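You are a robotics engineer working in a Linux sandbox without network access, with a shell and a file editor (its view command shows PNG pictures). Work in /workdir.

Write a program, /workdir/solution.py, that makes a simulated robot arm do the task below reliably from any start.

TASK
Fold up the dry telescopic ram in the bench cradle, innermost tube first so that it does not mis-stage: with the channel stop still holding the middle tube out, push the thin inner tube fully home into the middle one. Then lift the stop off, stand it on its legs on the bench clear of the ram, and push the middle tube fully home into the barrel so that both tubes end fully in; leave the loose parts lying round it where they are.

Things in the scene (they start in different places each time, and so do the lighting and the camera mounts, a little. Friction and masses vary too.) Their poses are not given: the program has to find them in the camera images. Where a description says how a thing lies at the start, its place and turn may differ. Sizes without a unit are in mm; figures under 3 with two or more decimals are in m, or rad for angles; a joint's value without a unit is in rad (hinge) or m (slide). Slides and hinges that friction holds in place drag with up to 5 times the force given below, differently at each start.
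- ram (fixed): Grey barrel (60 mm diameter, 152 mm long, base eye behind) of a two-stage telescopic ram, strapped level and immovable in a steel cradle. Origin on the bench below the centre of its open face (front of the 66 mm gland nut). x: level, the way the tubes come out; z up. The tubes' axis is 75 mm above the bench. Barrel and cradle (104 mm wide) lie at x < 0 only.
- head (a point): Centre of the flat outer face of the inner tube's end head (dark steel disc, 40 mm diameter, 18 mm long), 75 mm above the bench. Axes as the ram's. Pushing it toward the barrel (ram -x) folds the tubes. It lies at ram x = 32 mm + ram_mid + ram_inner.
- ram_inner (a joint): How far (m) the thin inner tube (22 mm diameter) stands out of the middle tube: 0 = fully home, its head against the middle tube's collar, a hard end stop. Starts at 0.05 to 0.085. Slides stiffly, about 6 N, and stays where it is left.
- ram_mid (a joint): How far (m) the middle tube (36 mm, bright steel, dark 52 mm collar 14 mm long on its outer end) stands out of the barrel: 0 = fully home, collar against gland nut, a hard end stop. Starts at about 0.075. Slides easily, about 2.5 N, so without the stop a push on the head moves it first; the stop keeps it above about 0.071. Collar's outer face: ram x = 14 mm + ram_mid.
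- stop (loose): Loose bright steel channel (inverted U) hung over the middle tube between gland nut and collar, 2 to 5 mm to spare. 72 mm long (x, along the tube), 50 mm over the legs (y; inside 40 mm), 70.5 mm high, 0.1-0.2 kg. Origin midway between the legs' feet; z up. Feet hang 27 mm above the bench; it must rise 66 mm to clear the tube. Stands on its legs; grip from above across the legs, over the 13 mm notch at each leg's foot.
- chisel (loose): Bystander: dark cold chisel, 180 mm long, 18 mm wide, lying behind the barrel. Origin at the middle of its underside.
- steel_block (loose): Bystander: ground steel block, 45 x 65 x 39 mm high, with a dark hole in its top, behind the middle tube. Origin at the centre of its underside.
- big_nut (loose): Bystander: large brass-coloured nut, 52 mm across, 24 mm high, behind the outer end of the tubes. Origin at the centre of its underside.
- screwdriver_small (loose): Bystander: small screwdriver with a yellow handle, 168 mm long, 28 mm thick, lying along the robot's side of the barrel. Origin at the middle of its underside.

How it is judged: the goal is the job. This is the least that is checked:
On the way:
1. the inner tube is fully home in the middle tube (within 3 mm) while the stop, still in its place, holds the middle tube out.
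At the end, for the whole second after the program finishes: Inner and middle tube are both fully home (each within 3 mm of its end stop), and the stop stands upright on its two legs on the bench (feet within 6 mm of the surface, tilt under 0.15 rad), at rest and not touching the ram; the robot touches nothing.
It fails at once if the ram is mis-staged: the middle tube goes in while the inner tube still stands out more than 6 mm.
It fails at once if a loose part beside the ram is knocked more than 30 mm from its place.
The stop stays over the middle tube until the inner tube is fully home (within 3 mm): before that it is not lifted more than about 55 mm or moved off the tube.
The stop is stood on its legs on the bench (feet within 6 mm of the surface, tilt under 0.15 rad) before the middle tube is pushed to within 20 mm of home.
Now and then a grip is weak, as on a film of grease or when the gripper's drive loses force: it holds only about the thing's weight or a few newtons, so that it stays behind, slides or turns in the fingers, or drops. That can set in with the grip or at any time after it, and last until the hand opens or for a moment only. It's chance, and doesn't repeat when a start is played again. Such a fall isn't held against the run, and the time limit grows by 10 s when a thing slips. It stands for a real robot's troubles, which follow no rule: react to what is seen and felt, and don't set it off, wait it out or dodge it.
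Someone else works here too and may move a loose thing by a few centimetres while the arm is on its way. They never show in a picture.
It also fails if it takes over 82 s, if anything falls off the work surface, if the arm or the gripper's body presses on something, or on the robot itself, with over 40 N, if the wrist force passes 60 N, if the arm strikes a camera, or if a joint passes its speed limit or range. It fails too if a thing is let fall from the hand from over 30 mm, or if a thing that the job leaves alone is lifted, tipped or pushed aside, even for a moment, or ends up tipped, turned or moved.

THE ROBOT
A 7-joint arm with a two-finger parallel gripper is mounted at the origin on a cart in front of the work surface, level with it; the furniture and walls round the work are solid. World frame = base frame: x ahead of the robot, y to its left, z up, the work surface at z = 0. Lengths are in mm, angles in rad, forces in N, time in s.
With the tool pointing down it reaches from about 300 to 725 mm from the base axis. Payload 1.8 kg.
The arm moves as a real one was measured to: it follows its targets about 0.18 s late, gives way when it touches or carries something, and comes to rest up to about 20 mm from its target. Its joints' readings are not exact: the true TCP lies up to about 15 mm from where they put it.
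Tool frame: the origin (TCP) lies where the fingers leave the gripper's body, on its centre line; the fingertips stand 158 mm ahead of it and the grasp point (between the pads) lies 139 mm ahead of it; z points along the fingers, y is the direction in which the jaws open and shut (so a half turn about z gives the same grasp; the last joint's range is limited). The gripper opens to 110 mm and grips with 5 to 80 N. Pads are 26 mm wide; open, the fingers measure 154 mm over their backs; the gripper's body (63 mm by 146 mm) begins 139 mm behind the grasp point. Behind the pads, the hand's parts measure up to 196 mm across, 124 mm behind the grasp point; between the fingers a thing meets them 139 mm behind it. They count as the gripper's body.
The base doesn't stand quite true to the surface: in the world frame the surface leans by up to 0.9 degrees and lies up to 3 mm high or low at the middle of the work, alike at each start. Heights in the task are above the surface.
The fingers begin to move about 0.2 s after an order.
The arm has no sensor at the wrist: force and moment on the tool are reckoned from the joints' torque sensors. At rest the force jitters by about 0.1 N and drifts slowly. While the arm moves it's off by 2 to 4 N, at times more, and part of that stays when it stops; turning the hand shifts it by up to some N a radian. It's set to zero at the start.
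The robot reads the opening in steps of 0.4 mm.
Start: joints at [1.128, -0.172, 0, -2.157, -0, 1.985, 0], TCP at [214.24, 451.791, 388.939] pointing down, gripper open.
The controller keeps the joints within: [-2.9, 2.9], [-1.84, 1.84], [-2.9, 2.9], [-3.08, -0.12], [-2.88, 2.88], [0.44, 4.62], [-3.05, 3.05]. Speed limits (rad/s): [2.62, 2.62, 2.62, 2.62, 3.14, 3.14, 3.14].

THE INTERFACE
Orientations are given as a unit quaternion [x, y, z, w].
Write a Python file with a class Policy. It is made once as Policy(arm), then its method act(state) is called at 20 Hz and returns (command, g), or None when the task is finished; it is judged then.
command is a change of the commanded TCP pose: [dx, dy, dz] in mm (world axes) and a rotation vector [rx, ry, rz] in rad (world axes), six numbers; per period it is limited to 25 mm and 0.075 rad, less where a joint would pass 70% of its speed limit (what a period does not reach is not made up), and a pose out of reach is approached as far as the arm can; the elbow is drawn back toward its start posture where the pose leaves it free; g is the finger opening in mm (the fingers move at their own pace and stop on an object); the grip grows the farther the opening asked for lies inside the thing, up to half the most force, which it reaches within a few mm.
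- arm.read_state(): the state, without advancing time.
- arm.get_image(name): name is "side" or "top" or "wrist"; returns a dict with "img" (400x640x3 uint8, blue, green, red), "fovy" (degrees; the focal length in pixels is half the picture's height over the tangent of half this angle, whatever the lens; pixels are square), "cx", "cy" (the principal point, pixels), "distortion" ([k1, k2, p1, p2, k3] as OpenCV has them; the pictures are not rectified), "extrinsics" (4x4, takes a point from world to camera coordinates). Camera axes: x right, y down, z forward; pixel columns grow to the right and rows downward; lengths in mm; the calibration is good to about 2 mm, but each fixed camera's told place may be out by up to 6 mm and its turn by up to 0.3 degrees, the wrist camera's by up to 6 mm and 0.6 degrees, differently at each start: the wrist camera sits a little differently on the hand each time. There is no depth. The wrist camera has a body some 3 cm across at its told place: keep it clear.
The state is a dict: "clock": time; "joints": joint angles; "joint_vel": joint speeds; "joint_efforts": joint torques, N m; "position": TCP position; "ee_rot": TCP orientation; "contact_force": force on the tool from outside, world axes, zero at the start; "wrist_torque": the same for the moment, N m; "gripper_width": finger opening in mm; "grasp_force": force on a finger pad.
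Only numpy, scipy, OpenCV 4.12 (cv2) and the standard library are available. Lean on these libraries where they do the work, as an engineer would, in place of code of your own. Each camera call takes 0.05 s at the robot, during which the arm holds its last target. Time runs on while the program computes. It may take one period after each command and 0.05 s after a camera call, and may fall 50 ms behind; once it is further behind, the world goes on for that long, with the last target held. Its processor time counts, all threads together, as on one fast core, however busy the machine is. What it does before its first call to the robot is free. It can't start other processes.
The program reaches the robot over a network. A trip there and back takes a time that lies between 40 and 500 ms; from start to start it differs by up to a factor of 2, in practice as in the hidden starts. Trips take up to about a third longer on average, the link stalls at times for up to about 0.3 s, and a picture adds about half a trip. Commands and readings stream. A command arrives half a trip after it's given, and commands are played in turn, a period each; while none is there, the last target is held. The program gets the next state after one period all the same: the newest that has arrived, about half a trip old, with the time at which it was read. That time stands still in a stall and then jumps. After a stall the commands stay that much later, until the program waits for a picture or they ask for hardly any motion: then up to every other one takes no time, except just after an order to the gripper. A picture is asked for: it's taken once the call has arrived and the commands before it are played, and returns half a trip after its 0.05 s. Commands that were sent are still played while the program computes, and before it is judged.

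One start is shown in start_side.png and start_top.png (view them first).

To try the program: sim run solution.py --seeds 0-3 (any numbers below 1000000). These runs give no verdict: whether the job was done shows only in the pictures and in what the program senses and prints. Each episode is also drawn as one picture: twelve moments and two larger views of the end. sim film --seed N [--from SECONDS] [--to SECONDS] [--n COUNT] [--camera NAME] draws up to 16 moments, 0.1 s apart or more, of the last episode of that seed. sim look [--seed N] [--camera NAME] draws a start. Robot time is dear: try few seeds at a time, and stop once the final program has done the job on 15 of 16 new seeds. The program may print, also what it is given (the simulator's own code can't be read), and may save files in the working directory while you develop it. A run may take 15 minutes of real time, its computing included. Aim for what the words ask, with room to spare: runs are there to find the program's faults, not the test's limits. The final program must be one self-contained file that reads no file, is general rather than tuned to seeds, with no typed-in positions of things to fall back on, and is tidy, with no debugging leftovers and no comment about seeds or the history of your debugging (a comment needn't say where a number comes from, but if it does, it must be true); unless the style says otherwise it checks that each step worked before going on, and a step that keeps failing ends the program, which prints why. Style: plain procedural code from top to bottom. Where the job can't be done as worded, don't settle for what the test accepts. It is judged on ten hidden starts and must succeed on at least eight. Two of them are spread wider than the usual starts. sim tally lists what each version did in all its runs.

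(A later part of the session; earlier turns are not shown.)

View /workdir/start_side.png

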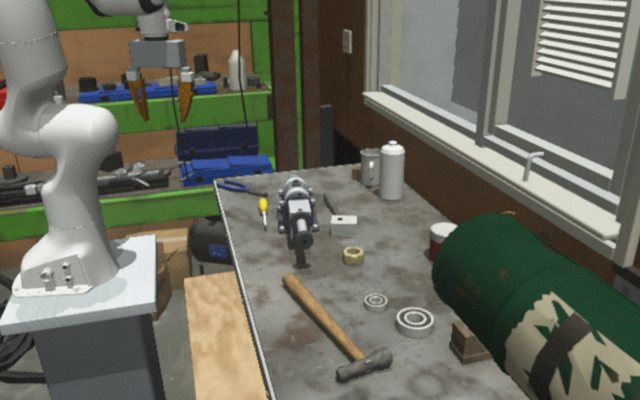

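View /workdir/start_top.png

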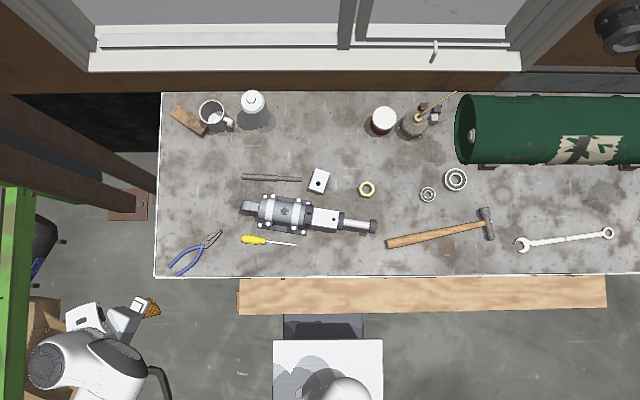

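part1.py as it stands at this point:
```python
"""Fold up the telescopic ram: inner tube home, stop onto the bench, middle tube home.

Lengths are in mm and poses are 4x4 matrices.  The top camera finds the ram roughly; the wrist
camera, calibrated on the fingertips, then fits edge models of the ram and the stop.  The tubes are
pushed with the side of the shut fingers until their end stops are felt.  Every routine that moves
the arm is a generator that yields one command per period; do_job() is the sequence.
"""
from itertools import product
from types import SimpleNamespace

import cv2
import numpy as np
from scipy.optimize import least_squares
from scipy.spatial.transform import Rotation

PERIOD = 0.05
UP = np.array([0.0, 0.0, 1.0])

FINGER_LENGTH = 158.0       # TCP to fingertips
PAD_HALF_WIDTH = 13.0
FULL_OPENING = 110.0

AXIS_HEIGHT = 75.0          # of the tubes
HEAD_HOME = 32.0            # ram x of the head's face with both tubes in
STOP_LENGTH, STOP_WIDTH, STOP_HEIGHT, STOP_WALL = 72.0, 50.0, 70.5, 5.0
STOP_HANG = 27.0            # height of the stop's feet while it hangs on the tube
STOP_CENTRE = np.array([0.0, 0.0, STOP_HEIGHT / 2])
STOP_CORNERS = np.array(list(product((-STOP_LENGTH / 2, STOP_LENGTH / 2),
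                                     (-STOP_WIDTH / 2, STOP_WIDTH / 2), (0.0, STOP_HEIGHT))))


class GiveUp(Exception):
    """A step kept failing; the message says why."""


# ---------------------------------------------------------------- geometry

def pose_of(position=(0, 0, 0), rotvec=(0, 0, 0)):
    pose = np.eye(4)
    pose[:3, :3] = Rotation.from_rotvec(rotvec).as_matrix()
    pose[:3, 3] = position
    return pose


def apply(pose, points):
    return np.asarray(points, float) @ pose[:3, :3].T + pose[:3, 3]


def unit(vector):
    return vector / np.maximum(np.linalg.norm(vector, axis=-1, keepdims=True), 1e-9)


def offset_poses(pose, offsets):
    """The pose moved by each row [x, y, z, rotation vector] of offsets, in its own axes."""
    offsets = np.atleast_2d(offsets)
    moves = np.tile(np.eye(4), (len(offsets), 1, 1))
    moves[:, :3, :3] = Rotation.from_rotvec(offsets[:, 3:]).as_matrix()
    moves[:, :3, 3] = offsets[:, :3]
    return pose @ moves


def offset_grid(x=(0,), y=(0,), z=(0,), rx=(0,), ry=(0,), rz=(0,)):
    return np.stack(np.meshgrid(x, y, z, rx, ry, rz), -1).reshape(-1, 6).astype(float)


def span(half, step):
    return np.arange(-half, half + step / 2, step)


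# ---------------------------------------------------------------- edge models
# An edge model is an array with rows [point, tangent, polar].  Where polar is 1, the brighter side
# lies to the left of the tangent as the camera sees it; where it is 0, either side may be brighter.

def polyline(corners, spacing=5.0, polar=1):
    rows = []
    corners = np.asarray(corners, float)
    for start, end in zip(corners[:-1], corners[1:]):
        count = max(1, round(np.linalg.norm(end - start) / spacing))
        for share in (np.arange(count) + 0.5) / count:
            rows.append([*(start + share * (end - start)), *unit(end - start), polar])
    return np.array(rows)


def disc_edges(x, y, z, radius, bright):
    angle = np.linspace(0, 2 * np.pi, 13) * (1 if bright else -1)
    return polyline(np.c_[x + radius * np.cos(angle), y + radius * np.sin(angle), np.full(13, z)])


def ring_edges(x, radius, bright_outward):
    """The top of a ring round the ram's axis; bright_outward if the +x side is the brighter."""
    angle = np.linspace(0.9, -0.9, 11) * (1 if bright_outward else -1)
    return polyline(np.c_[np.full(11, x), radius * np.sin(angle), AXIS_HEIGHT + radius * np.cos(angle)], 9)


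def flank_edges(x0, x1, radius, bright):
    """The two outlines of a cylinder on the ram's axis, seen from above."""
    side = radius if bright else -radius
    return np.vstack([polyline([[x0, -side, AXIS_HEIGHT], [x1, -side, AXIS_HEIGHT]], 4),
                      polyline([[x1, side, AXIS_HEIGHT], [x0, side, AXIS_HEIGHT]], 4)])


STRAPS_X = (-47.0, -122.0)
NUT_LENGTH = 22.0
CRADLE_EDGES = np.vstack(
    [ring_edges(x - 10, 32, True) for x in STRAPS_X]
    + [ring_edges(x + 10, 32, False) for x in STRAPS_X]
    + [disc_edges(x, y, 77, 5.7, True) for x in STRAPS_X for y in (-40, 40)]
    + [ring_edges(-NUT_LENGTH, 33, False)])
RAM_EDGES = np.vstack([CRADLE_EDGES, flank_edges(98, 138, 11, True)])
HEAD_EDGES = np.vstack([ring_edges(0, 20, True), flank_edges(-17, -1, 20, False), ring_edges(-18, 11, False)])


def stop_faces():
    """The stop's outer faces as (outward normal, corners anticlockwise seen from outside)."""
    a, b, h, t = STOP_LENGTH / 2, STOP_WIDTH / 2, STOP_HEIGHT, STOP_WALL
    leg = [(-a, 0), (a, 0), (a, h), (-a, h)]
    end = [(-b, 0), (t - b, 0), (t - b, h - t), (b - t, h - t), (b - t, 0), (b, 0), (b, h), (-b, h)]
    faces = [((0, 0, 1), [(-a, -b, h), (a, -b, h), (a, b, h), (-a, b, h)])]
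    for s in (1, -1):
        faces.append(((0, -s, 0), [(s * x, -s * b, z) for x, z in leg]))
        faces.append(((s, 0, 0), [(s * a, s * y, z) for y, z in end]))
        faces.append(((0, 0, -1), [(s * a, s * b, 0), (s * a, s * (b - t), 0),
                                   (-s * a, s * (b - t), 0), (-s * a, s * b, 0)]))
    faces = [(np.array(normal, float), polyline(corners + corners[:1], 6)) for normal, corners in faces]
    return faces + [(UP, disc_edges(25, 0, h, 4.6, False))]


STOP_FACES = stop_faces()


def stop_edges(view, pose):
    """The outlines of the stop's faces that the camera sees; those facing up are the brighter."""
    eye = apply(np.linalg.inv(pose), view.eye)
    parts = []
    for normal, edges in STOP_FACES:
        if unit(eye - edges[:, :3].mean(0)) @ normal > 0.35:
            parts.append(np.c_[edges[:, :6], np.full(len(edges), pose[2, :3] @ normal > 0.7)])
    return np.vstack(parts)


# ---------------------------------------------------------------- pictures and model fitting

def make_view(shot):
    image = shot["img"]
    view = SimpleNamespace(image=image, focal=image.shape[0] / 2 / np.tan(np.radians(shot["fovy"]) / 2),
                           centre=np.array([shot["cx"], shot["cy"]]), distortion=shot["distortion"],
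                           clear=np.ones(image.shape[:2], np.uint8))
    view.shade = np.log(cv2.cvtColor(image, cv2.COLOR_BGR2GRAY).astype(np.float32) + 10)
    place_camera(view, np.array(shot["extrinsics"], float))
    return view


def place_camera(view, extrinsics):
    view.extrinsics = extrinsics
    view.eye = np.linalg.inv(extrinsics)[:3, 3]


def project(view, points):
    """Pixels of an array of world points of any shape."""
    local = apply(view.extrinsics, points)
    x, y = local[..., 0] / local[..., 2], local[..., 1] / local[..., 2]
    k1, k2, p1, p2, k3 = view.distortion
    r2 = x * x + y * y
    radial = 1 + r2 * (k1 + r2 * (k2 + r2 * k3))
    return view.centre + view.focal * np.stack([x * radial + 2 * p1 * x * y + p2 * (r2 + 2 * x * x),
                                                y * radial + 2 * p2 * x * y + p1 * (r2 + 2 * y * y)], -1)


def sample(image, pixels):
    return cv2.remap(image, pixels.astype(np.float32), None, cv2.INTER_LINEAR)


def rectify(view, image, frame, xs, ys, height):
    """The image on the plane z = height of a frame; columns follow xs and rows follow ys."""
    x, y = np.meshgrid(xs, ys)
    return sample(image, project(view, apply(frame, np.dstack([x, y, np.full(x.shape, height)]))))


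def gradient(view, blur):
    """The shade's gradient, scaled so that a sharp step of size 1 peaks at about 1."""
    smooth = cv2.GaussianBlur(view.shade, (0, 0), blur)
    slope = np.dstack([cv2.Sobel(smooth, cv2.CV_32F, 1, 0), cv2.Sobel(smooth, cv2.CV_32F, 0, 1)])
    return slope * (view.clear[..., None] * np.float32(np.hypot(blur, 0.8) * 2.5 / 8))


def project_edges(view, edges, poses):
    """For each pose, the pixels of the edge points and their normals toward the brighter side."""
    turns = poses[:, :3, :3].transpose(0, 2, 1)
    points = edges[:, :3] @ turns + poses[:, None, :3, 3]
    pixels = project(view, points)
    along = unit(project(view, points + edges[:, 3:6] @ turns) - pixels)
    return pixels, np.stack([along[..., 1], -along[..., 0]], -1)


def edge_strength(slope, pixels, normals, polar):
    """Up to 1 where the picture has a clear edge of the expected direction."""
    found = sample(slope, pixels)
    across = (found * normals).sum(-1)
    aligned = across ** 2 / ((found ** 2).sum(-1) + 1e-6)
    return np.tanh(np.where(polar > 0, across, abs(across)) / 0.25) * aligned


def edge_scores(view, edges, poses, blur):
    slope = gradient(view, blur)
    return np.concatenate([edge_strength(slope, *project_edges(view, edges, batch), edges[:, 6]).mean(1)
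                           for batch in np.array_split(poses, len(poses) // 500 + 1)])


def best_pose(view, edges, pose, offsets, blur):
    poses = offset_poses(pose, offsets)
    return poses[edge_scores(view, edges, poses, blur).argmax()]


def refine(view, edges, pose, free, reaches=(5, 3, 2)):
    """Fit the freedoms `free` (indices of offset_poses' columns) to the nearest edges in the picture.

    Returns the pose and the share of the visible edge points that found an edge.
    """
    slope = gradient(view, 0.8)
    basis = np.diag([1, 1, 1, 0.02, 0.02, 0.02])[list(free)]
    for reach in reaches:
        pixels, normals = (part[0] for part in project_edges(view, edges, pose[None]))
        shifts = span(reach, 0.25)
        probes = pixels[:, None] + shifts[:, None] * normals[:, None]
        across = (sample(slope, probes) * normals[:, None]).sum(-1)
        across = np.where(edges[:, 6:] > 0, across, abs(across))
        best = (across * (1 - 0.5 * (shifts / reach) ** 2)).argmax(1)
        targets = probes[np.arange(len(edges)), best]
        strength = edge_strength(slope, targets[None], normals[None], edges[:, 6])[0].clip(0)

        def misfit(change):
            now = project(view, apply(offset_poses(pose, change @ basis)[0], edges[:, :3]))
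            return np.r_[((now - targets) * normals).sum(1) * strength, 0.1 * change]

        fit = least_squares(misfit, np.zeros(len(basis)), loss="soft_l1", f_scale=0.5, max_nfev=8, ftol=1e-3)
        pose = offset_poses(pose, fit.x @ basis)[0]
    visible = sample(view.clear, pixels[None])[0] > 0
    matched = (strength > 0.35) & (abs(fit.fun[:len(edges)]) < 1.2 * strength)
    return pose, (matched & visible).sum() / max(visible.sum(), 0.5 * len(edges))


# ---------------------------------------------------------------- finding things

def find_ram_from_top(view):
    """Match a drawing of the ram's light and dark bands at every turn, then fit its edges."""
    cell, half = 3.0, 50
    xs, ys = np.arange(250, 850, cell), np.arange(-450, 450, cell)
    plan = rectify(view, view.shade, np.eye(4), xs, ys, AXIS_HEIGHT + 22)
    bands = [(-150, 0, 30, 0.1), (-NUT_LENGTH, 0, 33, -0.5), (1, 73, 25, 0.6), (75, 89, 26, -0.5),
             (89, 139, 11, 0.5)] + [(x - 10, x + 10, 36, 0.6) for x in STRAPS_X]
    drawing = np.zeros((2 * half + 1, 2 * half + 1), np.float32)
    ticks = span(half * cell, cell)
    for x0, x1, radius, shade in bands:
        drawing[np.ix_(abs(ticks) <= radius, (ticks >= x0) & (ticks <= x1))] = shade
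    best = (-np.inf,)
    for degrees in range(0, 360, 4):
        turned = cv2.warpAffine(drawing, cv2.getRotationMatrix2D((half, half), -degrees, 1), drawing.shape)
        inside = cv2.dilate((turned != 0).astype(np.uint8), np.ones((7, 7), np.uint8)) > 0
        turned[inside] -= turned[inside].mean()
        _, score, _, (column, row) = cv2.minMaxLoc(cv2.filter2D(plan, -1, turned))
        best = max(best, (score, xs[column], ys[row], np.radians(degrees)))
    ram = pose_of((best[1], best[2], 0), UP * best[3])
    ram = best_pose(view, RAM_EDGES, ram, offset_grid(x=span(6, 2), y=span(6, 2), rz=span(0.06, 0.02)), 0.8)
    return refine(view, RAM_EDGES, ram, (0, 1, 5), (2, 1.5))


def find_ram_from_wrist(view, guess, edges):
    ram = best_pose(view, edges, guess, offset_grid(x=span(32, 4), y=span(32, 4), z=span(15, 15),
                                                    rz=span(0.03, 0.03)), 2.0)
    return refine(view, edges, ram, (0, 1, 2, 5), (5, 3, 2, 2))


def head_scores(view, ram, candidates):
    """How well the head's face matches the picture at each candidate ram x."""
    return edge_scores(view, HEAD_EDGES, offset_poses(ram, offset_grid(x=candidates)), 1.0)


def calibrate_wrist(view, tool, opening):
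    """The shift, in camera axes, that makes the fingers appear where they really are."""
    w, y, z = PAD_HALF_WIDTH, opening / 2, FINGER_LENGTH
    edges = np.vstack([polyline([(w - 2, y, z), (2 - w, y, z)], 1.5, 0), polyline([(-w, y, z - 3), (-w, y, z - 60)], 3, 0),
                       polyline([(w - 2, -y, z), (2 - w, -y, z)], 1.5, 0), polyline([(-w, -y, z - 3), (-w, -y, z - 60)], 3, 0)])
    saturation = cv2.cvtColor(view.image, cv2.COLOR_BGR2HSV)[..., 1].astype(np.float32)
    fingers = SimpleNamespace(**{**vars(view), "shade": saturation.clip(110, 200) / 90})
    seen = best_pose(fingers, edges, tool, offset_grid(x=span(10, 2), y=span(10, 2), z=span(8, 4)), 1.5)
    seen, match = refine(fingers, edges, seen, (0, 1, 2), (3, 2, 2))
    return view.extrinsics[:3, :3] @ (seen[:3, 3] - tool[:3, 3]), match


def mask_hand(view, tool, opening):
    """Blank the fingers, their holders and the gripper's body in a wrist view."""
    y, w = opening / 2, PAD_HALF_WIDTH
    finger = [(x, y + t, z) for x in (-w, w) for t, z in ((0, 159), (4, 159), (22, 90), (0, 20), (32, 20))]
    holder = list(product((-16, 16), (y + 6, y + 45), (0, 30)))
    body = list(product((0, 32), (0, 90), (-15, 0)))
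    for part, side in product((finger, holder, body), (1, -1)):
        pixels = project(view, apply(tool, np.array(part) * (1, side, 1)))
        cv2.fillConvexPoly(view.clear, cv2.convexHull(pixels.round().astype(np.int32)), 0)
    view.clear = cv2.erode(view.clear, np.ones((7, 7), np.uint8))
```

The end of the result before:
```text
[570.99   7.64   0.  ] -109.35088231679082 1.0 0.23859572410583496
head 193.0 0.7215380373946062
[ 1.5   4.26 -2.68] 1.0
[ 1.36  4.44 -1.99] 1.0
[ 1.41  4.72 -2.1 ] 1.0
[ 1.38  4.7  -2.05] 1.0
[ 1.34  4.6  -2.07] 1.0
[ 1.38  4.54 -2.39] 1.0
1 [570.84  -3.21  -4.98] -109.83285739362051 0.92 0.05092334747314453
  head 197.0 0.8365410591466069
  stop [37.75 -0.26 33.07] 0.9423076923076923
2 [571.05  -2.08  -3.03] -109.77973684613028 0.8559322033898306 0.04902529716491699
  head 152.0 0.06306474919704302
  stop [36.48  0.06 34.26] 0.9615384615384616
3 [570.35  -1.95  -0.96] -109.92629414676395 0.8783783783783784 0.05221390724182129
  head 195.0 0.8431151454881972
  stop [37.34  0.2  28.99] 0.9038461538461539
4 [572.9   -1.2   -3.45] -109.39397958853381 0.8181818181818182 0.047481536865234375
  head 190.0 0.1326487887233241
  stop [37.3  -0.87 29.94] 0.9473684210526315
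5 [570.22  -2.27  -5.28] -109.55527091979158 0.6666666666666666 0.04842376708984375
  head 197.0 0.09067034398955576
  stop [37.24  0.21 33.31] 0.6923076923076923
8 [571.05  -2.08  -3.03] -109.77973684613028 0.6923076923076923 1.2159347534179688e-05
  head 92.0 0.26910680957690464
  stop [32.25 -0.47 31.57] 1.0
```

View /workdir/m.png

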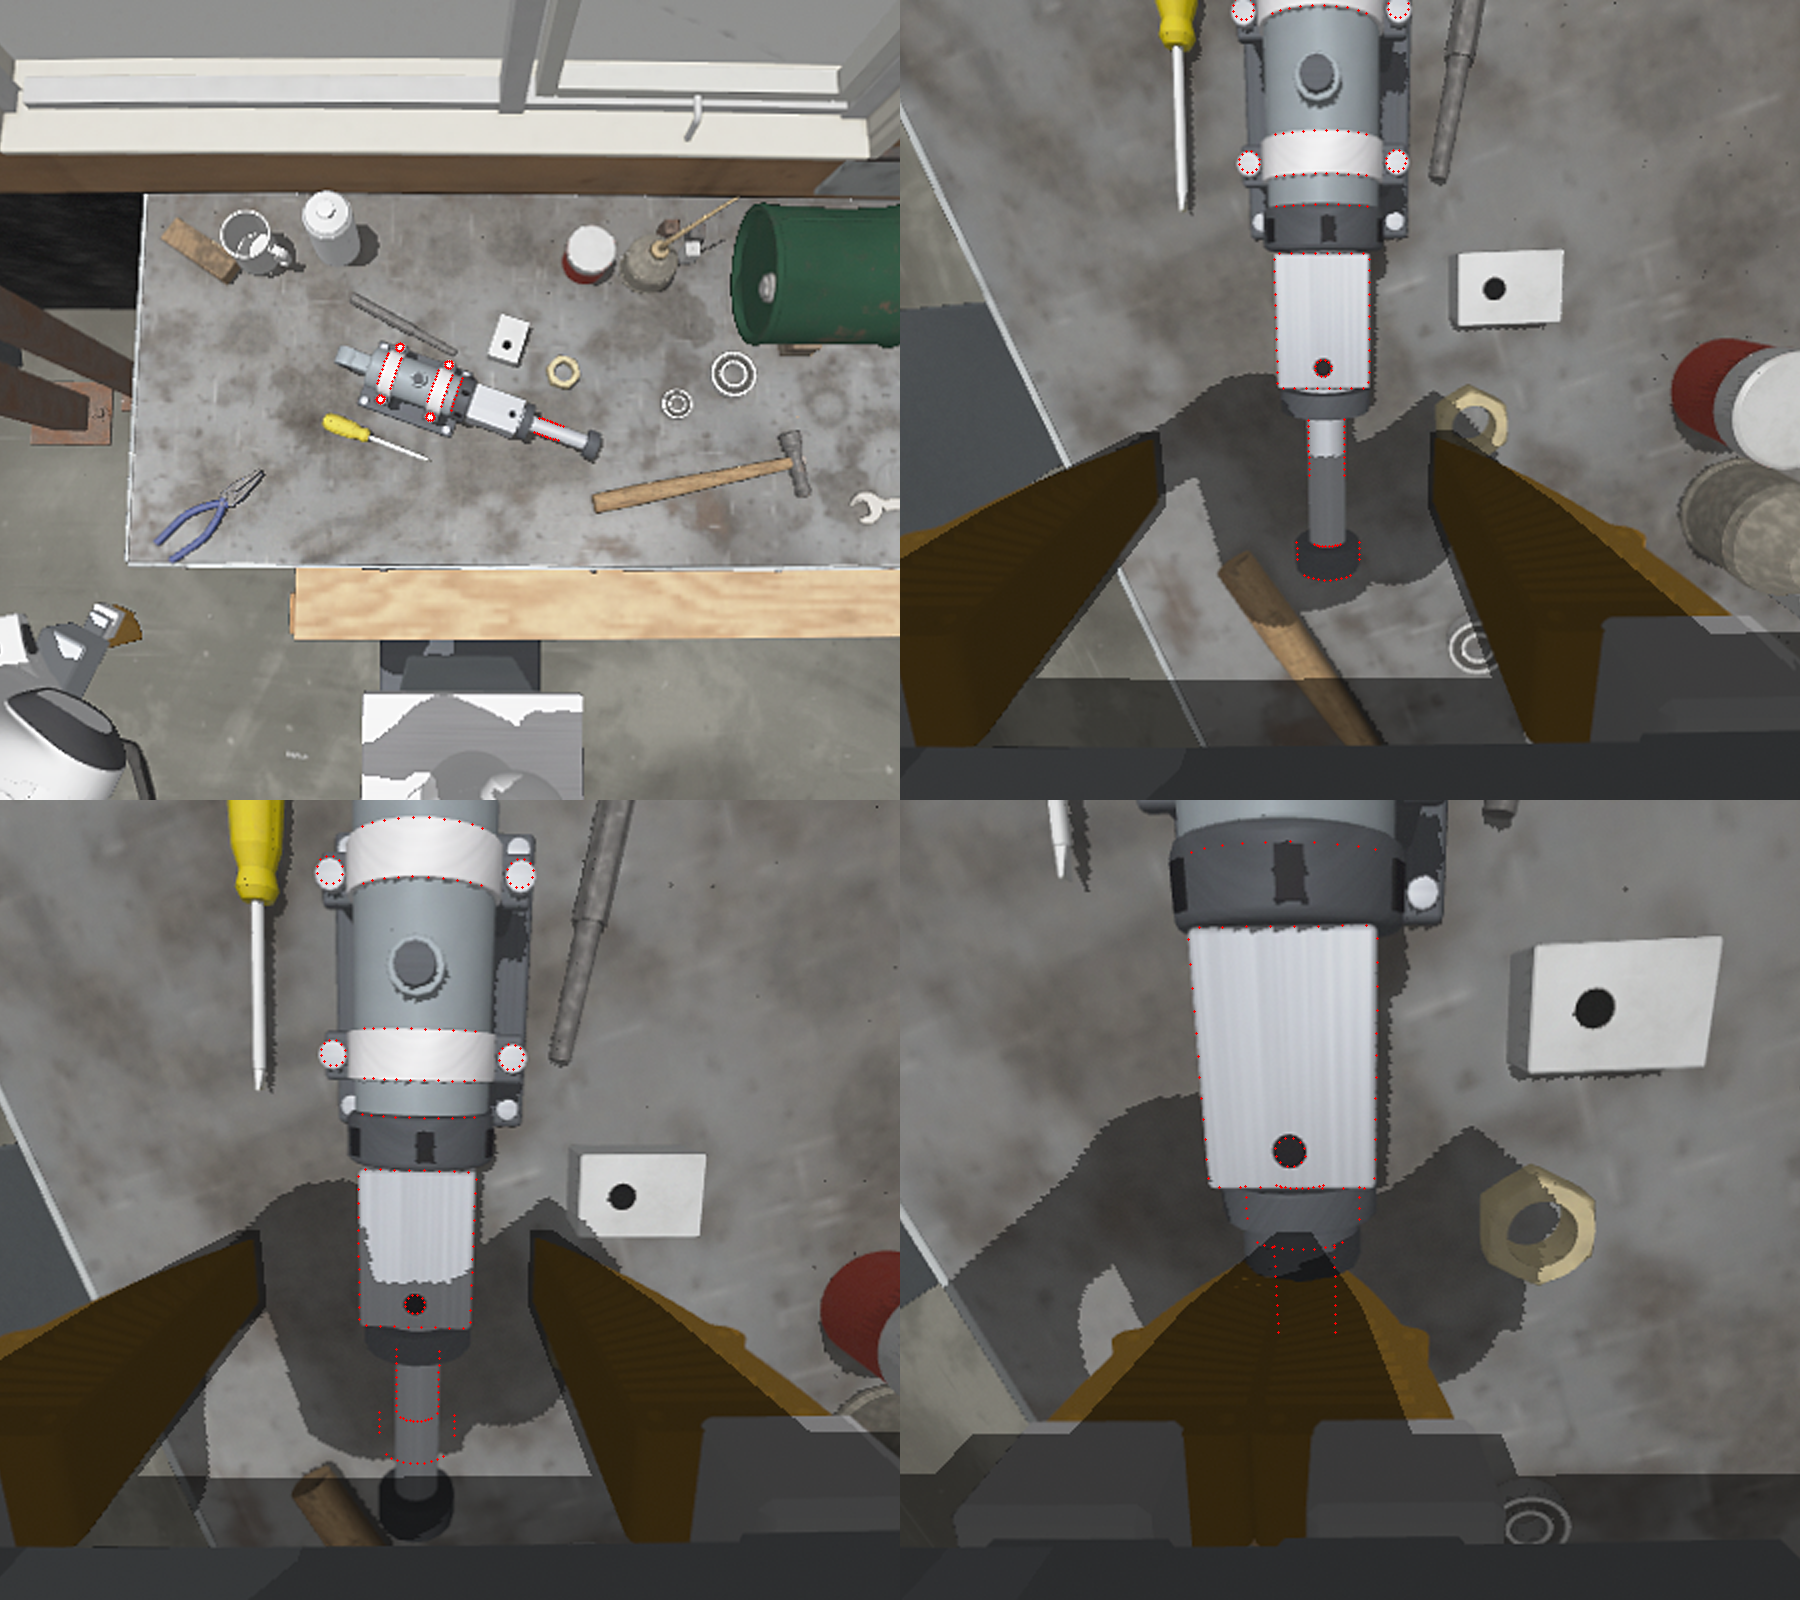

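```bash
cd /workdir; python3 - <<'E'
s=open('part1.py').read()
s=s.replace("body = list(product((0, 32), (0, 90), (-15, 0)))","body = list(product((10, 32), (0, 90), (-15,)))")
s=s.replace("((0, 159), (4, 159), (22, 90), (0, 20), (32, 20))","((0, 159), (4, 159), (28, 90), (0, 20), (36, 20))")
s=s.replace("holder = list(product((-16, 16), (y + 6, y + 45), (0, 30)))","holder = list(product((-16, 16), (y + 6, y + 45), (0, 33)))")
open('part1.py','w').write(s)
E
cat > part2.py <<'E'


def fit_stop(view, guess, offsets, free):
    """Search the offsets round a guess, then refine.  Returns the pose and how well it matches."""
    edges = stop_edges(view, guess)
    return refine(view, edges, best_pose(view, edges, guess, offsets, 2.0), free, (5, 3, 2, 2))


def search_stop(view, ram, near):
    """Look for the stop lying any way up on the bench, or upright on the ram, round a world point."""
    cell, half = 2.0, 28
    x, y, _ = apply(np.linalg.inv(ram), near)
    xs, ys = x + span(170, cell), y + span(170, cell)
    rests = [(pose_of(), True), (pose_of((0, 0, STOP_HANG + 8)), True),
             (pose_of((0, 0, STOP_HEIGHT), (np.pi, 0, 0)), False),
             (pose_of((0, STOP_HEIGHT / 2, STOP_WIDTH / 2), (np.pi / 2, 0, 0)), False),
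             (pose_of((-STOP_HEIGHT / 2, 0, STOP_LENGTH / 2), (0, np.pi / 2, 0)), False)]
    found = []
    for rest, upright in rests:
        outline = np.vstack([edges for normal, edges in STOP_FACES if rest[2, :3] @ normal > 0.9])
        height = apply(rest, outline[0, :3])[2]
        plan = SimpleNamespace(shade=rectify(view, view.shade, ram, xs, ys, height),
                               clear=rectify(view, view.clear, ram, xs, ys, height))
        slope = gradient(plan, 0.8)
        slope /= np.linalg.norm(slope, axis=-1, keepdims=True) + 0.1
        peaks = []
        for angle in np.radians(np.arange(0, 360, 6)):
            turned = pose_of(rotvec=UP * angle) @ rest
            columns, rows = (apply(turned, outline[:, :3])[:, :2] / cell + half).round().astype(int).T
            kernel = np.zeros((2 * half + 1, 2 * half + 1, 2), np.float32)
            kernel[rows, columns] = np.cross(UP, outline[:, 3:6] @ turned[:3, :3].T)[:, :2]
            response = sum(cv2.filter2D(slope[..., k], -1, kernel[..., k]) for k in (0, 1))
            _, score, _, (column, row) = cv2.minMaxLoc(response)
            peaks.append((score, ram @ pose_of((xs[column], ys[row], 0)) @ turned))
        for _, guess in sorted(peaks, key=lambda peak: -peak[0])[:3]:
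            edges = stop_edges(view, guess)
            pose, match = refine(view, edges, guess, range(6), (4, 3, 2))
            found.append((edge_scores(view, edges, pose[None], 0.8)[0], pose, match))
    return max(found, key=lambda entry: entry[0])[1:]


# ---------------------------------------------------------------- free room on the bench

MAP_CELL = 2.5
MAP_X, MAP_Y = np.arange(-80, 380, MAP_CELL), np.arange(-260, 260, MAP_CELL)   # in the ram's frame


def clutter_map(view, ram):
    """Cells of the grey bench that hold something coloured, bright, or thin and lighter than it."""
    seen = rectify(view, view.clear, ram, MAP_X, MAP_Y, 0) > 0
    colour = cv2.GaussianBlur(rectify(view, view.image, ram, MAP_X, MAP_Y, 0), (3, 3), 0)
    shade = rectify(view, view.shade, ram, MAP_X, MAP_Y, 0)
    coloured = cv2.cvtColor(colour, cv2.COLOR_BGR2HSV)[..., 1] > 80
    bright = shade > np.percentile(shade[seen], 70) + 0.33
    thin = cv2.morphologyEx(shade, cv2.MORPH_TOPHAT, np.ones((5, 5), np.uint8)) > 0.35
    beside_ram = (abs(MAP_Y)[:, None] > 50) | (MAP_X > 220)
    return (coloured | bright | thin) & cv2.erode(seen.astype(np.uint8), np.ones((5, 5), np.uint8)).astype(bool) & beside_ram


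def choose_spot(clutter, ram):
    """A roomy place for the stop, clear of the ram and the next push, and not far to carry it."""
    footprint = np.ones((int(STOP_WIDTH / MAP_CELL) + 1, int(STOP_LENGTH / MAP_CELL) + 1), np.uint8)
    room = MAP_CELL * cv2.distanceTransform(1 - cv2.dilate(clutter.astype(np.uint8), footprint), cv2.DIST_L2, 5)
    x, y = np.meshgrid(MAP_X, MAP_Y)
    spots = apply(ram, np.dstack([x, y, 0 * x]))
    reach = np.linalg.norm(spots[..., :2], axis=-1)
    allowed = (((abs(y) >= 90) & (x >= 50)) | (x >= 230)) & (x < 300) & (abs(y) < 190) & (reach > 350) & (reach < 690)
    merit = np.where(allowed & (room > 8), np.minimum(room, 45) - 0.15 * np.hypot(x - STOP_LENGTH / 2, y), -np.inf)
    if not np.isfinite(merit.max()):
        raise GiveUp("there is no free place on the bench for the stop")
    return spots[np.unravel_index(merit.argmax(), merit.shape)]


# ---------------------------------------------------------------- moving the hand
# The hand is steered by the point between its fingertips, the heading (yaw) of its camera side, and
# its lean toward that side.  The arm is soft and stops short, so a bias on the target is integrated.

def hand_rotation(yaw, lean):
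    return Rotation.from_euler("ZYX", [yaw, lean, np.pi])


def make_bot(arm, state):
    rotation = Rotation.from_quat(state["ee_rot"])
    bot = SimpleNamespace(arm=arm, sent_position=np.array(state["position"], float), sent_rotation=rotation,
                          yaw=heading(rotation.apply([1, 0, 0])), lean=0.0, bias=np.zeros(3),
                          opening=FULL_OPENING, trail=[])
    read_in(bot, state)
    bot.goal = bot.tip
    return bot


def heading(vector):
    return np.arctan2(vector[1], vector[0])


def read_in(bot, state):
    bot.state = state
    bot.tool = pose_of(state["position"], Rotation.from_quat(state["ee_rot"]).as_rotvec())
    bot.tip = apply(bot.tool, (0, 0, FINGER_LENGTH))
    bot.force = np.array(state["contact_force"], float)
    bot.trail = bot.trail[-20:] + [(state["clock"], bot.tip)]


def tip_speed(bot, window=0.2):
    """The fingertips' speed over the last `window` seconds of readings."""
    now = bot.state["clock"]
    older = [entry for entry in bot.trail if entry[0] <= now - window + 1e-6]
    return np.linalg.norm(bot.tip - older[-1][1]) / (now - older[-1][0]) if older else np.inf


def command(bot):
    rotation = hand_rotation(bot.yaw, bot.lean)
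    position = bot.goal + bot.bias - rotation.apply([0, 0, FINGER_LENGTH])
    change = np.r_[position - bot.sent_position, (rotation * bot.sent_rotation.inv()).as_rotvec()]
    change /= max(1, np.linalg.norm(change[:3]) / 20, np.linalg.norm(change[3:]) / 0.07)
    bot.sent_position = bot.sent_position + change[:3]
    bot.sent_rotation = Rotation.from_rotvec(change[3:]) * bot.sent_rotation
    return change, bot.opening


def trim(bot, travel=np.zeros(3)):
    """Integrate the tip's error, except along the direction of travel."""
    error = bot.goal - bot.tip
    error -= (error @ travel) * travel
    bot.bias = (bot.bias + 2.0 * PERIOD * error.clip(-8, 8)).clip(-25, 25)


def wait(bot, seconds):
    for _ in range(round(seconds / PERIOD)):
        yield command(bot)


def come_to_rest(bot):
    yield from wait(bot, 0.3)
    for _ in range(30):
        if tip_speed(bot, 0.1) < 12:
            return
        yield command(bot)


def move(bot, tip, yaw=None, lean=None, speed=220.0, straight=False):
    """Glide to a pose; if straight, hold the line and stop at an obstacle.  Returns False if stopped."""
    start = np.r_[bot.goal, bot.yaw, bot.lean]
    change = np.r_[tip, bot.yaw if yaw is None else yaw, bot.lean if lean is None else lean] - start
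    distance, travel, unloaded = np.linalg.norm(change[:3]), unit(change[:3]), bot.force
    steps = int(max(distance / speed, np.sqrt(distance / 250), np.linalg.norm(change[3:]) / 0.8, 0.2) / PERIOD)
    for share in np.arange(1, steps + 1) / steps:
        now = start + change * share ** 2 * (3 - 2 * share)
        bot.goal, bot.yaw, bot.lean = now[:3], now[3], now[4]
        if straight:
            if (unloaded - bot.force) @ travel > 25:
                bot.goal = bot.tip
                return False
            trim(bot, travel)
        yield command(bot)
    yield from come_to_rest(bot)
    return True


def settle(bot, tolerance=2.0, seconds=1.5):
    """Trim until the tip is on its goal.  Returns the distance that is left."""
    for _ in range(round(seconds / PERIOD)):
        if np.linalg.norm(bot.goal - bot.tip) < tolerance:
            break
        trim(bot)
        yield command(bot)
    return np.linalg.norm(bot.goal - bot.tip)


def set_fingers(bot, opening):
    """Order an opening and wait until the fingers have reached it or stopped on something."""
    bot.opening = opening
    before = bot.state["gripper_width"]
    readings = []
    for _ in range(50):
        yield command(bot)
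        now, width = bot.state["clock"], bot.state["gripper_width"]
        readings.append((now, width))
        earlier = [old for time, old in readings if time < now - 0.14]
        if abs(width - opening) < 1.5 or (abs(width - before) > 2 and earlier and abs(width - earlier[-1]) < 0.5):
            return


def look(bot):
    """A calibrated wrist view with the hand masked; view.tool is the hand's pose at that moment."""
    shot = bot.arm.get_image("wrist")
    view = make_view(shot)
    view.tool = np.linalg.inv(view.extrinsics) @ bot.camera_mount
    place_camera(view, pose_of(bot.camera_shift) @ view.extrinsics)
    mask_hand(view, view.tool, bot.arm.read_state()["gripper_width"])
    return view


def yaw_within_reach(bot, direction, either_way=False):
    """The yaw that turns the camera side toward a direction without passing the last joint's range."""
    step = np.pi if either_way else 2 * np.pi
    centre = bot.yaw + bot.state["joints"][6]
    yaw = heading(direction)
    return np.clip(yaw + step * round((centre - yaw) / step), centre - 2.85, centre + 2.85)


def hover(bot, ram, x, y, height):
    """Rise if need be, then stand upright over a point of the ram's frame, camera toward the barrel."""
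    target = apply(ram, (x, y, height))
    if bot.tip[2] < min(target[2], ram[2, 3] + TRAVEL_HEIGHT) - 15:
        yield from move(bot, np.r_[bot.goal[:2], min(target[2], ram[2, 3] + TRAVEL_HEIGHT)])
    yield from move(bot, target, bot.ram_yaw, 0.0)


# ---------------------------------------------------------------- the steps of the job

TRAVEL_HEIGHT = 140.0       # fingertips pass over the ram at this height
CARRY_HEIGHT = 118.0        # the carried stop's lowest corner passes over it at this one
PUSH_HEIGHT = 54.0          # fingertips level with the head's lower rim
PUSH_LIMIT = 45.0           # N
ROLL_LEAN = np.radians(30)  # lean of the hand when it takes hold of a fallen stop


def survey(bot):
    """Calibrate the wrist camera and find the ram.  Returns its pose, the head's x and the clutter."""
    for _ in range(3):
        view = make_view(bot.arm.get_image("wrist"))
        read_in(bot, bot.arm.read_state())
        bot.camera_mount = view.extrinsics @ bot.tool
        bot.camera_shift, match = calibrate_wrist(view, bot.tool, bot.state["gripper_width"])
        if match > 0.6:
            break
    else:
        raise GiveUp("the wrist camera does not show the fingertips")
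    for _ in range(3):
        top = make_view(bot.arm.get_image("top"))
        rough, match = find_ram_from_top(top)
        if match > 0.6:
            break
    else:
        raise GiveUp("the top camera does not show the ram")
    bot.ram_yaw = bot.yaw + (heading(-rough[:3, 0]) - bot.yaw + np.pi) % (2 * np.pi) - np.pi
    for x, height in ((70, 200), (50, 240), (90, 180)):
        yield from hover(bot, rough, x, 0, height)
        view = look(bot)
        ram, match = find_ram_from_wrist(view, rough, RAM_EDGES)
        if match > 0.55:
            break
    else:
        raise GiveUp("the wrist camera does not show the ram")
    bot.ram_yaw += (heading(ram[:3, 0]) - heading(rough[:3, 0]) + np.pi) % (2 * np.pi) - np.pi
    candidates = np.arange(135.0, 225.0)
    head = candidates[(head_scores(top, rough, candidates) + head_scores(view, ram, candidates)).argmax()]
    print(f"ram at {ram[:3, 3].round(1)}, match {match:.2f}; head at x = {head:.0f}")
    return ram, head, clutter_map(top, rough)


def push_to_end_stop(bot, ram, home):
    """Push along the ram until the hand stands still at head position `home` under a force well above
    the sliding friction.  Returns whether it got there, and where the head was left."""
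    inward, unloaded, sliding = -ram[:3, 0], bot.force, 0.0
    reached = False
    for _ in range(round(9 / PERIOD)):
        head = apply(np.linalg.inv(ram), bot.tip)[0] - PAD_HALF_WIDTH
        force = (unloaded - bot.force) @ inward
        if tip_speed(bot) > 20:
            sliding += 0.3 * (force - sliding)
        stalled = tip_speed(bot, 0.3) < 3
        reached = abs(head - home) < 7 and stalled and force > np.clip(sliding + 13, 22, PUSH_LIMIT - 3)
        if reached or force > PUSH_LIMIT or head < home - 12:
            break
        bot.goal = bot.goal + inward * PERIOD * (50 if force < 30 else 35)
        trim(bot, inward)
        yield command(bot)
    print(f"push ended {head - home:+.1f} mm from home at {force:.0f} N, after sliding at {sliding:.0f} N")
    return reached, head


def push_home(bot, ram, head, home, name):
    """Push the head from ram x = head to ram x = home, and back off."""
    for _ in range(3):
        bot.opening = 0.0
        start = head + PAD_HALF_WIDTH + 20
        yield from hover(bot, ram, start, 0, TRAVEL_HEIGHT)
        yield from set_fingers(bot, 0.0)
        yield from move(bot, apply(ram, (start, 0, PUSH_HEIGHT)), speed=120, straight=True)
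        if (yield from settle(bot, 3.0, 1.0)) > 12:
            head += 15
            continue
        reached, end = yield from push_to_end_stop(bot, ram, home)
        head = head if end < home - 7 else end
        yield from move(bot, apply(ram, (end + PAD_HALF_WIDTH + 22, 0, PUSH_HEIGHT)), speed=160)
        if reached:
            return
        yield from hover(bot, ram, head + PAD_HALF_WIDTH + 20, 0, TRAVEL_HEIGHT)
    raise GiveUp(f"the {name} tube could not be pushed home")


def locate_stop(bot, ram, expected):
    """Look at where the stop should be, and search round there if it is not.  Returns pose and view."""
    x, y, _ = apply(np.linalg.inv(ram) @ expected, STOP_CENTRE)
    bot.opening = FULL_OPENING
    for dx, dy, height in ((95, 0, 150), (110, -20, 220), (60, 40, 220), (170, 0, 220)):
        yield from hover(bot, ram, x + dx, y + dy, height)
        yield from set_fingers(bot, FULL_OPENING)
        view = look(bot)
        stop, match = fit_stop(view, expected, offset_grid(x=span(16, 4), y=span(16, 4), rz=span(0.1, 0.1)), range(6))
        if match < 0.75:
            stop, match = search_stop(view, ram, apply(expected, STOP_CENTRE))
        print(f"stop seen at {apply(np.linalg.inv(ram), stop[:3, 3]).round(1)}, "
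              f"tilt {np.arccos(stop[2, 2]):.2f}, match {match:.2f}")
        if match > 0.6:
            return stop, view
    raise GiveUp("the stop cannot be found")


def stands_clear(stop, ram):
    """Whether the stop stands on its legs on the bench, out of the way of the ram and the push."""
    x, y, z = apply(np.linalg.inv(ram) @ stop, STOP_CORNERS).T
    margin = 40 if x.min() > 10 else 58
    aside = y.min() > margin or y.max() < -margin or x.min() > 175
    return aside and stop[2, 2] > np.cos(0.15) and abs(z.mean() - STOP_HEIGHT / 2) < 14


def plan_grasp(bot, stop):
    """Fingertip point, yaw, lean and width of the grasp, and the stop's axis that is to end up on top.

    An upright stop is taken from above across its legs.  A fallen one is taken with the hand leaning
    toward the side that is to come up, so that it can be rolled through a quarter turn.
    """
    x_axis, y_axis, z_axis = stop[:3, :3].T
    if z_axis[2] > 0.7:
        yaw = yaw_within_reach(bot, np.cross(y_axis, UP), either_way=True)
        yaw += np.pi * round((bot.ram_yaw - yaw) / np.pi) if abs(np.cos(yaw - bot.ram_yaw)) > 0.4 else 0
        lean = np.arctan2(z_axis @ [np.cos(yaw), np.sin(yaw), 0], z_axis[2])
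        return apply(stop, (0, 0, 22)), yaw, lean if abs(lean) > 0.15 else 0.0, STOP_WIDTH, UP
    if z_axis[2] > -0.7:
        rising = UP
    else:
        rising = np.array([np.sign(x_axis @ [np.cos(bot.ram_yaw), np.sin(bot.ram_yaw), 0]), 0, 0])
    toward = stop[:3, :3] @ rising
    yaw = yaw_within_reach(bot, toward)
    tip = apply(stop, STOP_CENTRE) + 20 * toward + 14 * UP + hand_rotation(yaw, ROLL_LEAN).apply([0, 0, 19])
    return tip, yaw, ROLL_LEAN, STOP_LENGTH if abs(y_axis[2]) > 0.7 else STOP_WIDTH, rising


def is_holding(bot, width):
    return abs(bot.state["gripper_width"] - width) < 6


def stop_in_hand(bot, held):
    """Measure the stop's pose in the tool's frame, given the last known one; None if it isn't seen.

    Between the pads it can only slide along them or turn about the jaws' axis.
    """
    view = look(bot)
    middle = pose_of(apply(held, STOP_CENTRE))
    inside = np.linalg.inv(middle) @ held
    edges = stop_edges(view, view.tool @ held)
    edges = np.c_[apply(inside, edges[:, :3]), edges[:, 3:6] @ inside[:3, :3].T, edges[:, 6]]
    for offsets in (offset_grid(x=span(6, 3), z=span(8, 4), ry=span(0.1, 0.1)),
                    offset_grid(x=span(30, 3), z=np.arange(-12, 60, 4), ry=span(0.9, 0.1))):
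        pose = best_pose(view, edges, view.tool @ middle, offsets, 2.0)
        pose, match = refine(view, edges, pose, range(6), (5, 3, 2, 2))
        if match > 0.75:
            break
    seen = np.linalg.inv(view.tool) @ pose @ inside
    print(f"in hand: {apply(seen, STOP_CENTRE).round(1)}, turned "
          f"{Rotation.from_matrix(seen[:3, :3] @ held[:3, :3].T).as_rotvec().round(2)}, match {match:.2f}")
    return seen if match > 0.55 else None


def depth_below_tip(held, yaw, lean):
    """How far the held stop's lowest corner hangs below the fingertips."""
    return -hand_rotation(yaw, lean).apply(apply(held, STOP_CORNERS) - [0, 0, FINGER_LENGTH])[:, 2].min()


def lower_until_touch(bot, limit):
    """Go down, by `limit` at most, until the hand is held up.  Returns whether it was."""
    unloaded, floor = bot.force[2], bot.goal[2] - limit
    touched = False
    while not touched and bot.goal[2] > floor:
        bot.goal = bot.goal - UP * 40 * PERIOD
        trim(bot, UP)
        yield command(bot)
        touched = bot.force[2] - unloaded > 6 and tip_speed(bot) < 6
    yield from move(bot, np.r_[bot.goal[:2], bot.tip[2] - 3])
    return touched


def let_go(bot, width):
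    """Open the fingers a little and draw them out along their own length."""
    yield from set_fingers(bot, min(width + 26, FULL_OPENING))
    yield from move(bot, bot.goal - hand_rotation(bot.yaw, bot.lean).apply([0, 0, 75]), speed=150, straight=True)


def carry_stop(bot, ram, stop, spot):
    """One try at taking the stop and setting it down at the spot.  Returns where to look for it."""
    tip, yaw, lean, width, rising = plan_grasp(bot, stop)
    back = hand_rotation(yaw, lean).apply([0, 0, -1])
    bot.opening = min(width + 32, FULL_OPENING)
    yield from move(bot, tip + back * max(75, (ram[2, 3] + 125 - tip[2]) / back[2]), yaw, lean)
    yield from move(bot, tip, speed=100, straight=True)
    if (yield from settle(bot)) < 10:
        yield from set_fingers(bot, width - 12)
        yield from wait(bot, 0.2)
    if not is_holding(bot, width):
        print(f"no hold on the stop, fingers at {bot.state['gripper_width']:.0f} mm")
        yield from let_go(bot, width)
        return stop

    # Lift a little, and put the stop back if it does not come along.
    gripped_at = bot.tip
    held = np.linalg.inv(bot.tool) @ stop
    held[1, 3] -= apply(held, STOP_CENTRE)[1]
    bot.bias[:2] += 0.5 * (bot.goal - bot.tip)[:2]
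    bot.goal = np.r_[bot.tip[:2], bot.goal[2]]
    yield from move(bot, bot.goal + 30 * UP, speed=80, straight=True)
    seen = stop_in_hand(bot, held) if is_holding(bot, width) else None
    if seen is None or np.linalg.norm(apply(seen, STOP_CENTRE) - apply(held, STOP_CENTRE)) > 12:
        print("the stop did not come up with the hand")
        yield from move(bot, gripped_at, speed=60, straight=True)
        yield from let_go(bot, width)
        return stop
    held = seen

    # Lift it clear of the ram, allowing for any sliding in the fingers.
    end_lean = level_lean(held, rising)
    for _ in range(3):
        depth = max(depth_below_tip(held, yaw, angle) for angle in np.linspace(lean, end_lean, 7))
        height = ram[2, 3] + CARRY_HEIGHT + depth
        if bot.tip[2] > height - 7:
            break
        yield from move(bot, np.r_[bot.goal[:2], max(height, bot.goal[2] + height - bot.tip[2])], speed=110, straight=True)
        seen = stop_in_hand(bot, held) if is_holding(bot, width) else None
        if not is_holding(bot, width):
            print("the stop slipped out while being lifted")
            return stop
        held = held if seen is None else seen

    # Carry it over the spot, then bring it level to just above the bench.
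    for clearance in (None, 22):
        end_lean = level_lean(held, rising)
        centre = hand_rotation(bot.ram_yaw, end_lean).apply(apply(held, STOP_CENTRE) - [0, 0, FINGER_LENGTH])
        height = bot.goal[2] if clearance is None else spot[2] + clearance + depth_below_tip(held, bot.ram_yaw, end_lean)
        yield from move(bot, np.r_[(spot - centre)[:2], height], bot.ram_yaw, end_lean, speed=150, straight=clearance is not None)
        seen = stop_in_hand(bot, held) if is_holding(bot, width) else None
        if not is_holding(bot, width):
            print("the stop slipped out on the way")
            return pose_of(spot, UP * heading(stop[:3, 0]))
        held = held if seen is None else seen
    if abs(level_lean(held, rising) - bot.lean) > 0.08:
        yield from move(bot, bot.goal, lean=level_lean(held, rising))
    if not (yield from lower_until_touch(bot, 80)):
        raise GiveUp("the bench was not felt under the stop")
    placed = bot.tool @ held
    print(f"set down with the lowest corner at z = {apply(placed, STOP_CORNERS)[:, 2].min() - ram[2, 3]:.1f}")
    yield from let_go(bot, width)
    return placed


def level_lean(held, rising):
    """The hand's lean that brings the held stop's axis `rising` upright."""
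    x, _, z = held[:3, :3] @ rising
    return np.clip(np.arctan2(-x, -z), np.radians(-66), np.radians(35))


def stand_stop_on_bench(bot, ram, expected, clutter):
    """Move the stop until it is seen standing clear on the bench.  Returns its pose."""
    spot = None
    for tries_left in range(5, -1, -1):
        stop, view = yield from locate_stop(bot, ram, expected)
        if stands_clear(stop, ram):
            return stop
        if not tries_left:
            raise GiveUp("the stop could not be stood on the bench")
        if spot is None:
            spot = choose_spot(clutter | clutter_map(view, ram), ram)
            print(f"spot for the stop: {apply(np.linalg.inv(ram), spot).round()}")
        expected = yield from carry_stop(bot, ram, stop, spot)


def do_job(bot):
    ram, head, clutter = yield from survey(bot)
    head_at_stop = HEAD_HOME + STOP_LENGTH
    yield from push_home(bot, ram, head, head_at_stop, "inner")
    stop = yield from stand_stop_on_bench(bot, ram, ram @ pose_of((STOP_LENGTH / 2, 0, STOP_HANG)), clutter)
    yield from push_home(bot, ram, head_at_stop + 3, HEAD_HOME, "middle")
    yield from stand_stop_on_bench(bot, ram, stop, clutter)
    print("done: both tubes are home and the stop stands on the bench")


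class Policy:
    def __init__(self, arm):
        self.arm = arm
        self.bot = None
        self.job = None

    def act(self, state):
        if self.bot is None:
            self.bot = make_bot(self.arm, state)
            self.job = do_job(self.bot)
        read_in(self.bot, state)
        try:
            return next(self.job, None)
        except GiveUp as reason:
            print(f"giving up: {reason}")
            return None
E
cat > tail.py <<'E'

import pickle,os,builtins
_P=Policy
_clk=[0]
def print(*a): builtins.print('%5.1f'%_clk[0],*a)
class _Arm:
    def __init__(s,a,p): s.a=a;s.p=p
    def read_state(s): return s.a.read_state()
    def get_image(s,n):
        r=s.a.get_image(n); s.p.im.append((n,r,s.a.read_state())); return r
class Policy(_P):
    def __init__(s,arm):
        s.im=[];s.log=[];_P.__init__(s,_Arm(arm,s)); s.raw=arm
    def act(s,st):
        _clk[0]=st['clock']
        r=_P.act(s,st); b=s.bot
        r=hook(s,st,r)
        s.log.append(dict(st,goal=b.goal.copy(),bias=b.bias.copy(),tip=b.tip,g=b.opening))
        if r is None or st['clock']>80 and len(s.log)%40==0:
            n='d/r%03d.pk'%len(os.listdir('d'));pickle.dump((s.log,s.im),open(n,'wb'));print(n)
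        return r
def hook(s,st,r): return r
E
cat part1.py part2.py > solution.py; cat solution.py tail.py > dev.py; sim run dev.py --seeds 0-1
```

```text
seed 0: ran (39.98 s, 0.38 s of it while the program computed)
  peaks (forces smoothed over 0.04 s; joint_speed as a share of its limit): {'wrist_N': 30.79, 'joint_speed': 0.27}
  printed:
      3.7 ram at [570.8  -3.3  -4.6], match 0.89; head at x = 196
     11.3 push ended -3.7 mm from home at 25 N, after sliding at 12 N
     14.0 stop seen at [39.9  1.  32.1], tilt 0.08, match 1.00
     14.0 spot for the stop: [ 55. -90.   0.]
     18.8 in hand: [  4.4   0.2 141.9], turned [ 0.02  0.01 -0.01], match 0.94
     19.9 in hand: [ 4.400e+00 -1.000e-01  1.429e+02], turned [0.   0.04 0.  ], match 1.00
     21.1 in hand: [  3.8  -1.  143.4], turned [ 0.02 -0.01  0.01], match 0.94
     22.3 in hand: [  4.5  -0.4 142.6], turned [-0.02  0.01 -0.  ], match 1.00
     24.5 set down with the lowest corner at z = 5.8
     27.9 stop seen at [ 57.9 -86.8   1.8], tilt 0.07, match 1.00
     34.9 push ended -3.8 mm from home at 25 N, after sliding at 12 N
     38.4 stop seen at [ 61.1 -86.9   3.7], tilt 0.11, match 1.00
     38.4 done: both tubes are home and the stop stands on the bench
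     38.4 d/r002.pk
seed 1: ran (35.88 s, 0.33 s of it while the program computed)
  peaks (forces smoothed over 0.04 s; joint_speed as a share of its limit): {'wrist_N': 40.83, 'joint_speed': 0.31}
  printed:
      3.1 ram at [597.2 229.3  -5. ], match 0.89; head at x = 189
     10.2 push ended -2.6 mm from home at 26 N, after sliding at 13 N
     13.0 stop seen at [38.9 -2.9 29.4], tilt 0.06, match 0.98
     13.0 spot for the stop: [133. -90.   0.]
     18.6 in hand: [  5.6   1.8 135.3], turned [-0.05 -0.   -0.01], match 0.85
     18.6 the stop did not come up with the hand
     22.4 stop seen at [39.2  0.1 29.6], tilt 0.07, match 1.00
     27.7 in hand: [  4.4   0.5 138.6], turned [ 0.04 -0.04 -0.02], match 0.94
     28.9 in hand: [  2.8  -0.5 142. ], turned [ 0.    0.04 -0.  ], match 0.82
     30.3 in hand: [  0.7  -1.2 144.2], turned [ 0.01 -0.04  0.  ], match 0.88
     31.6 in hand: [  3.5  -1.8 141.1], turned [0.04 0.05 0.02], match 0.88
     34.5 giving up: the bench was not felt under the stop
     34.5 d/r003.pk
seed 0 drawn, picture: /workdir/pics/film_4_0.png
seed 1 drawn, picture: /workdir/pics/film_4_1.png
2 run
```

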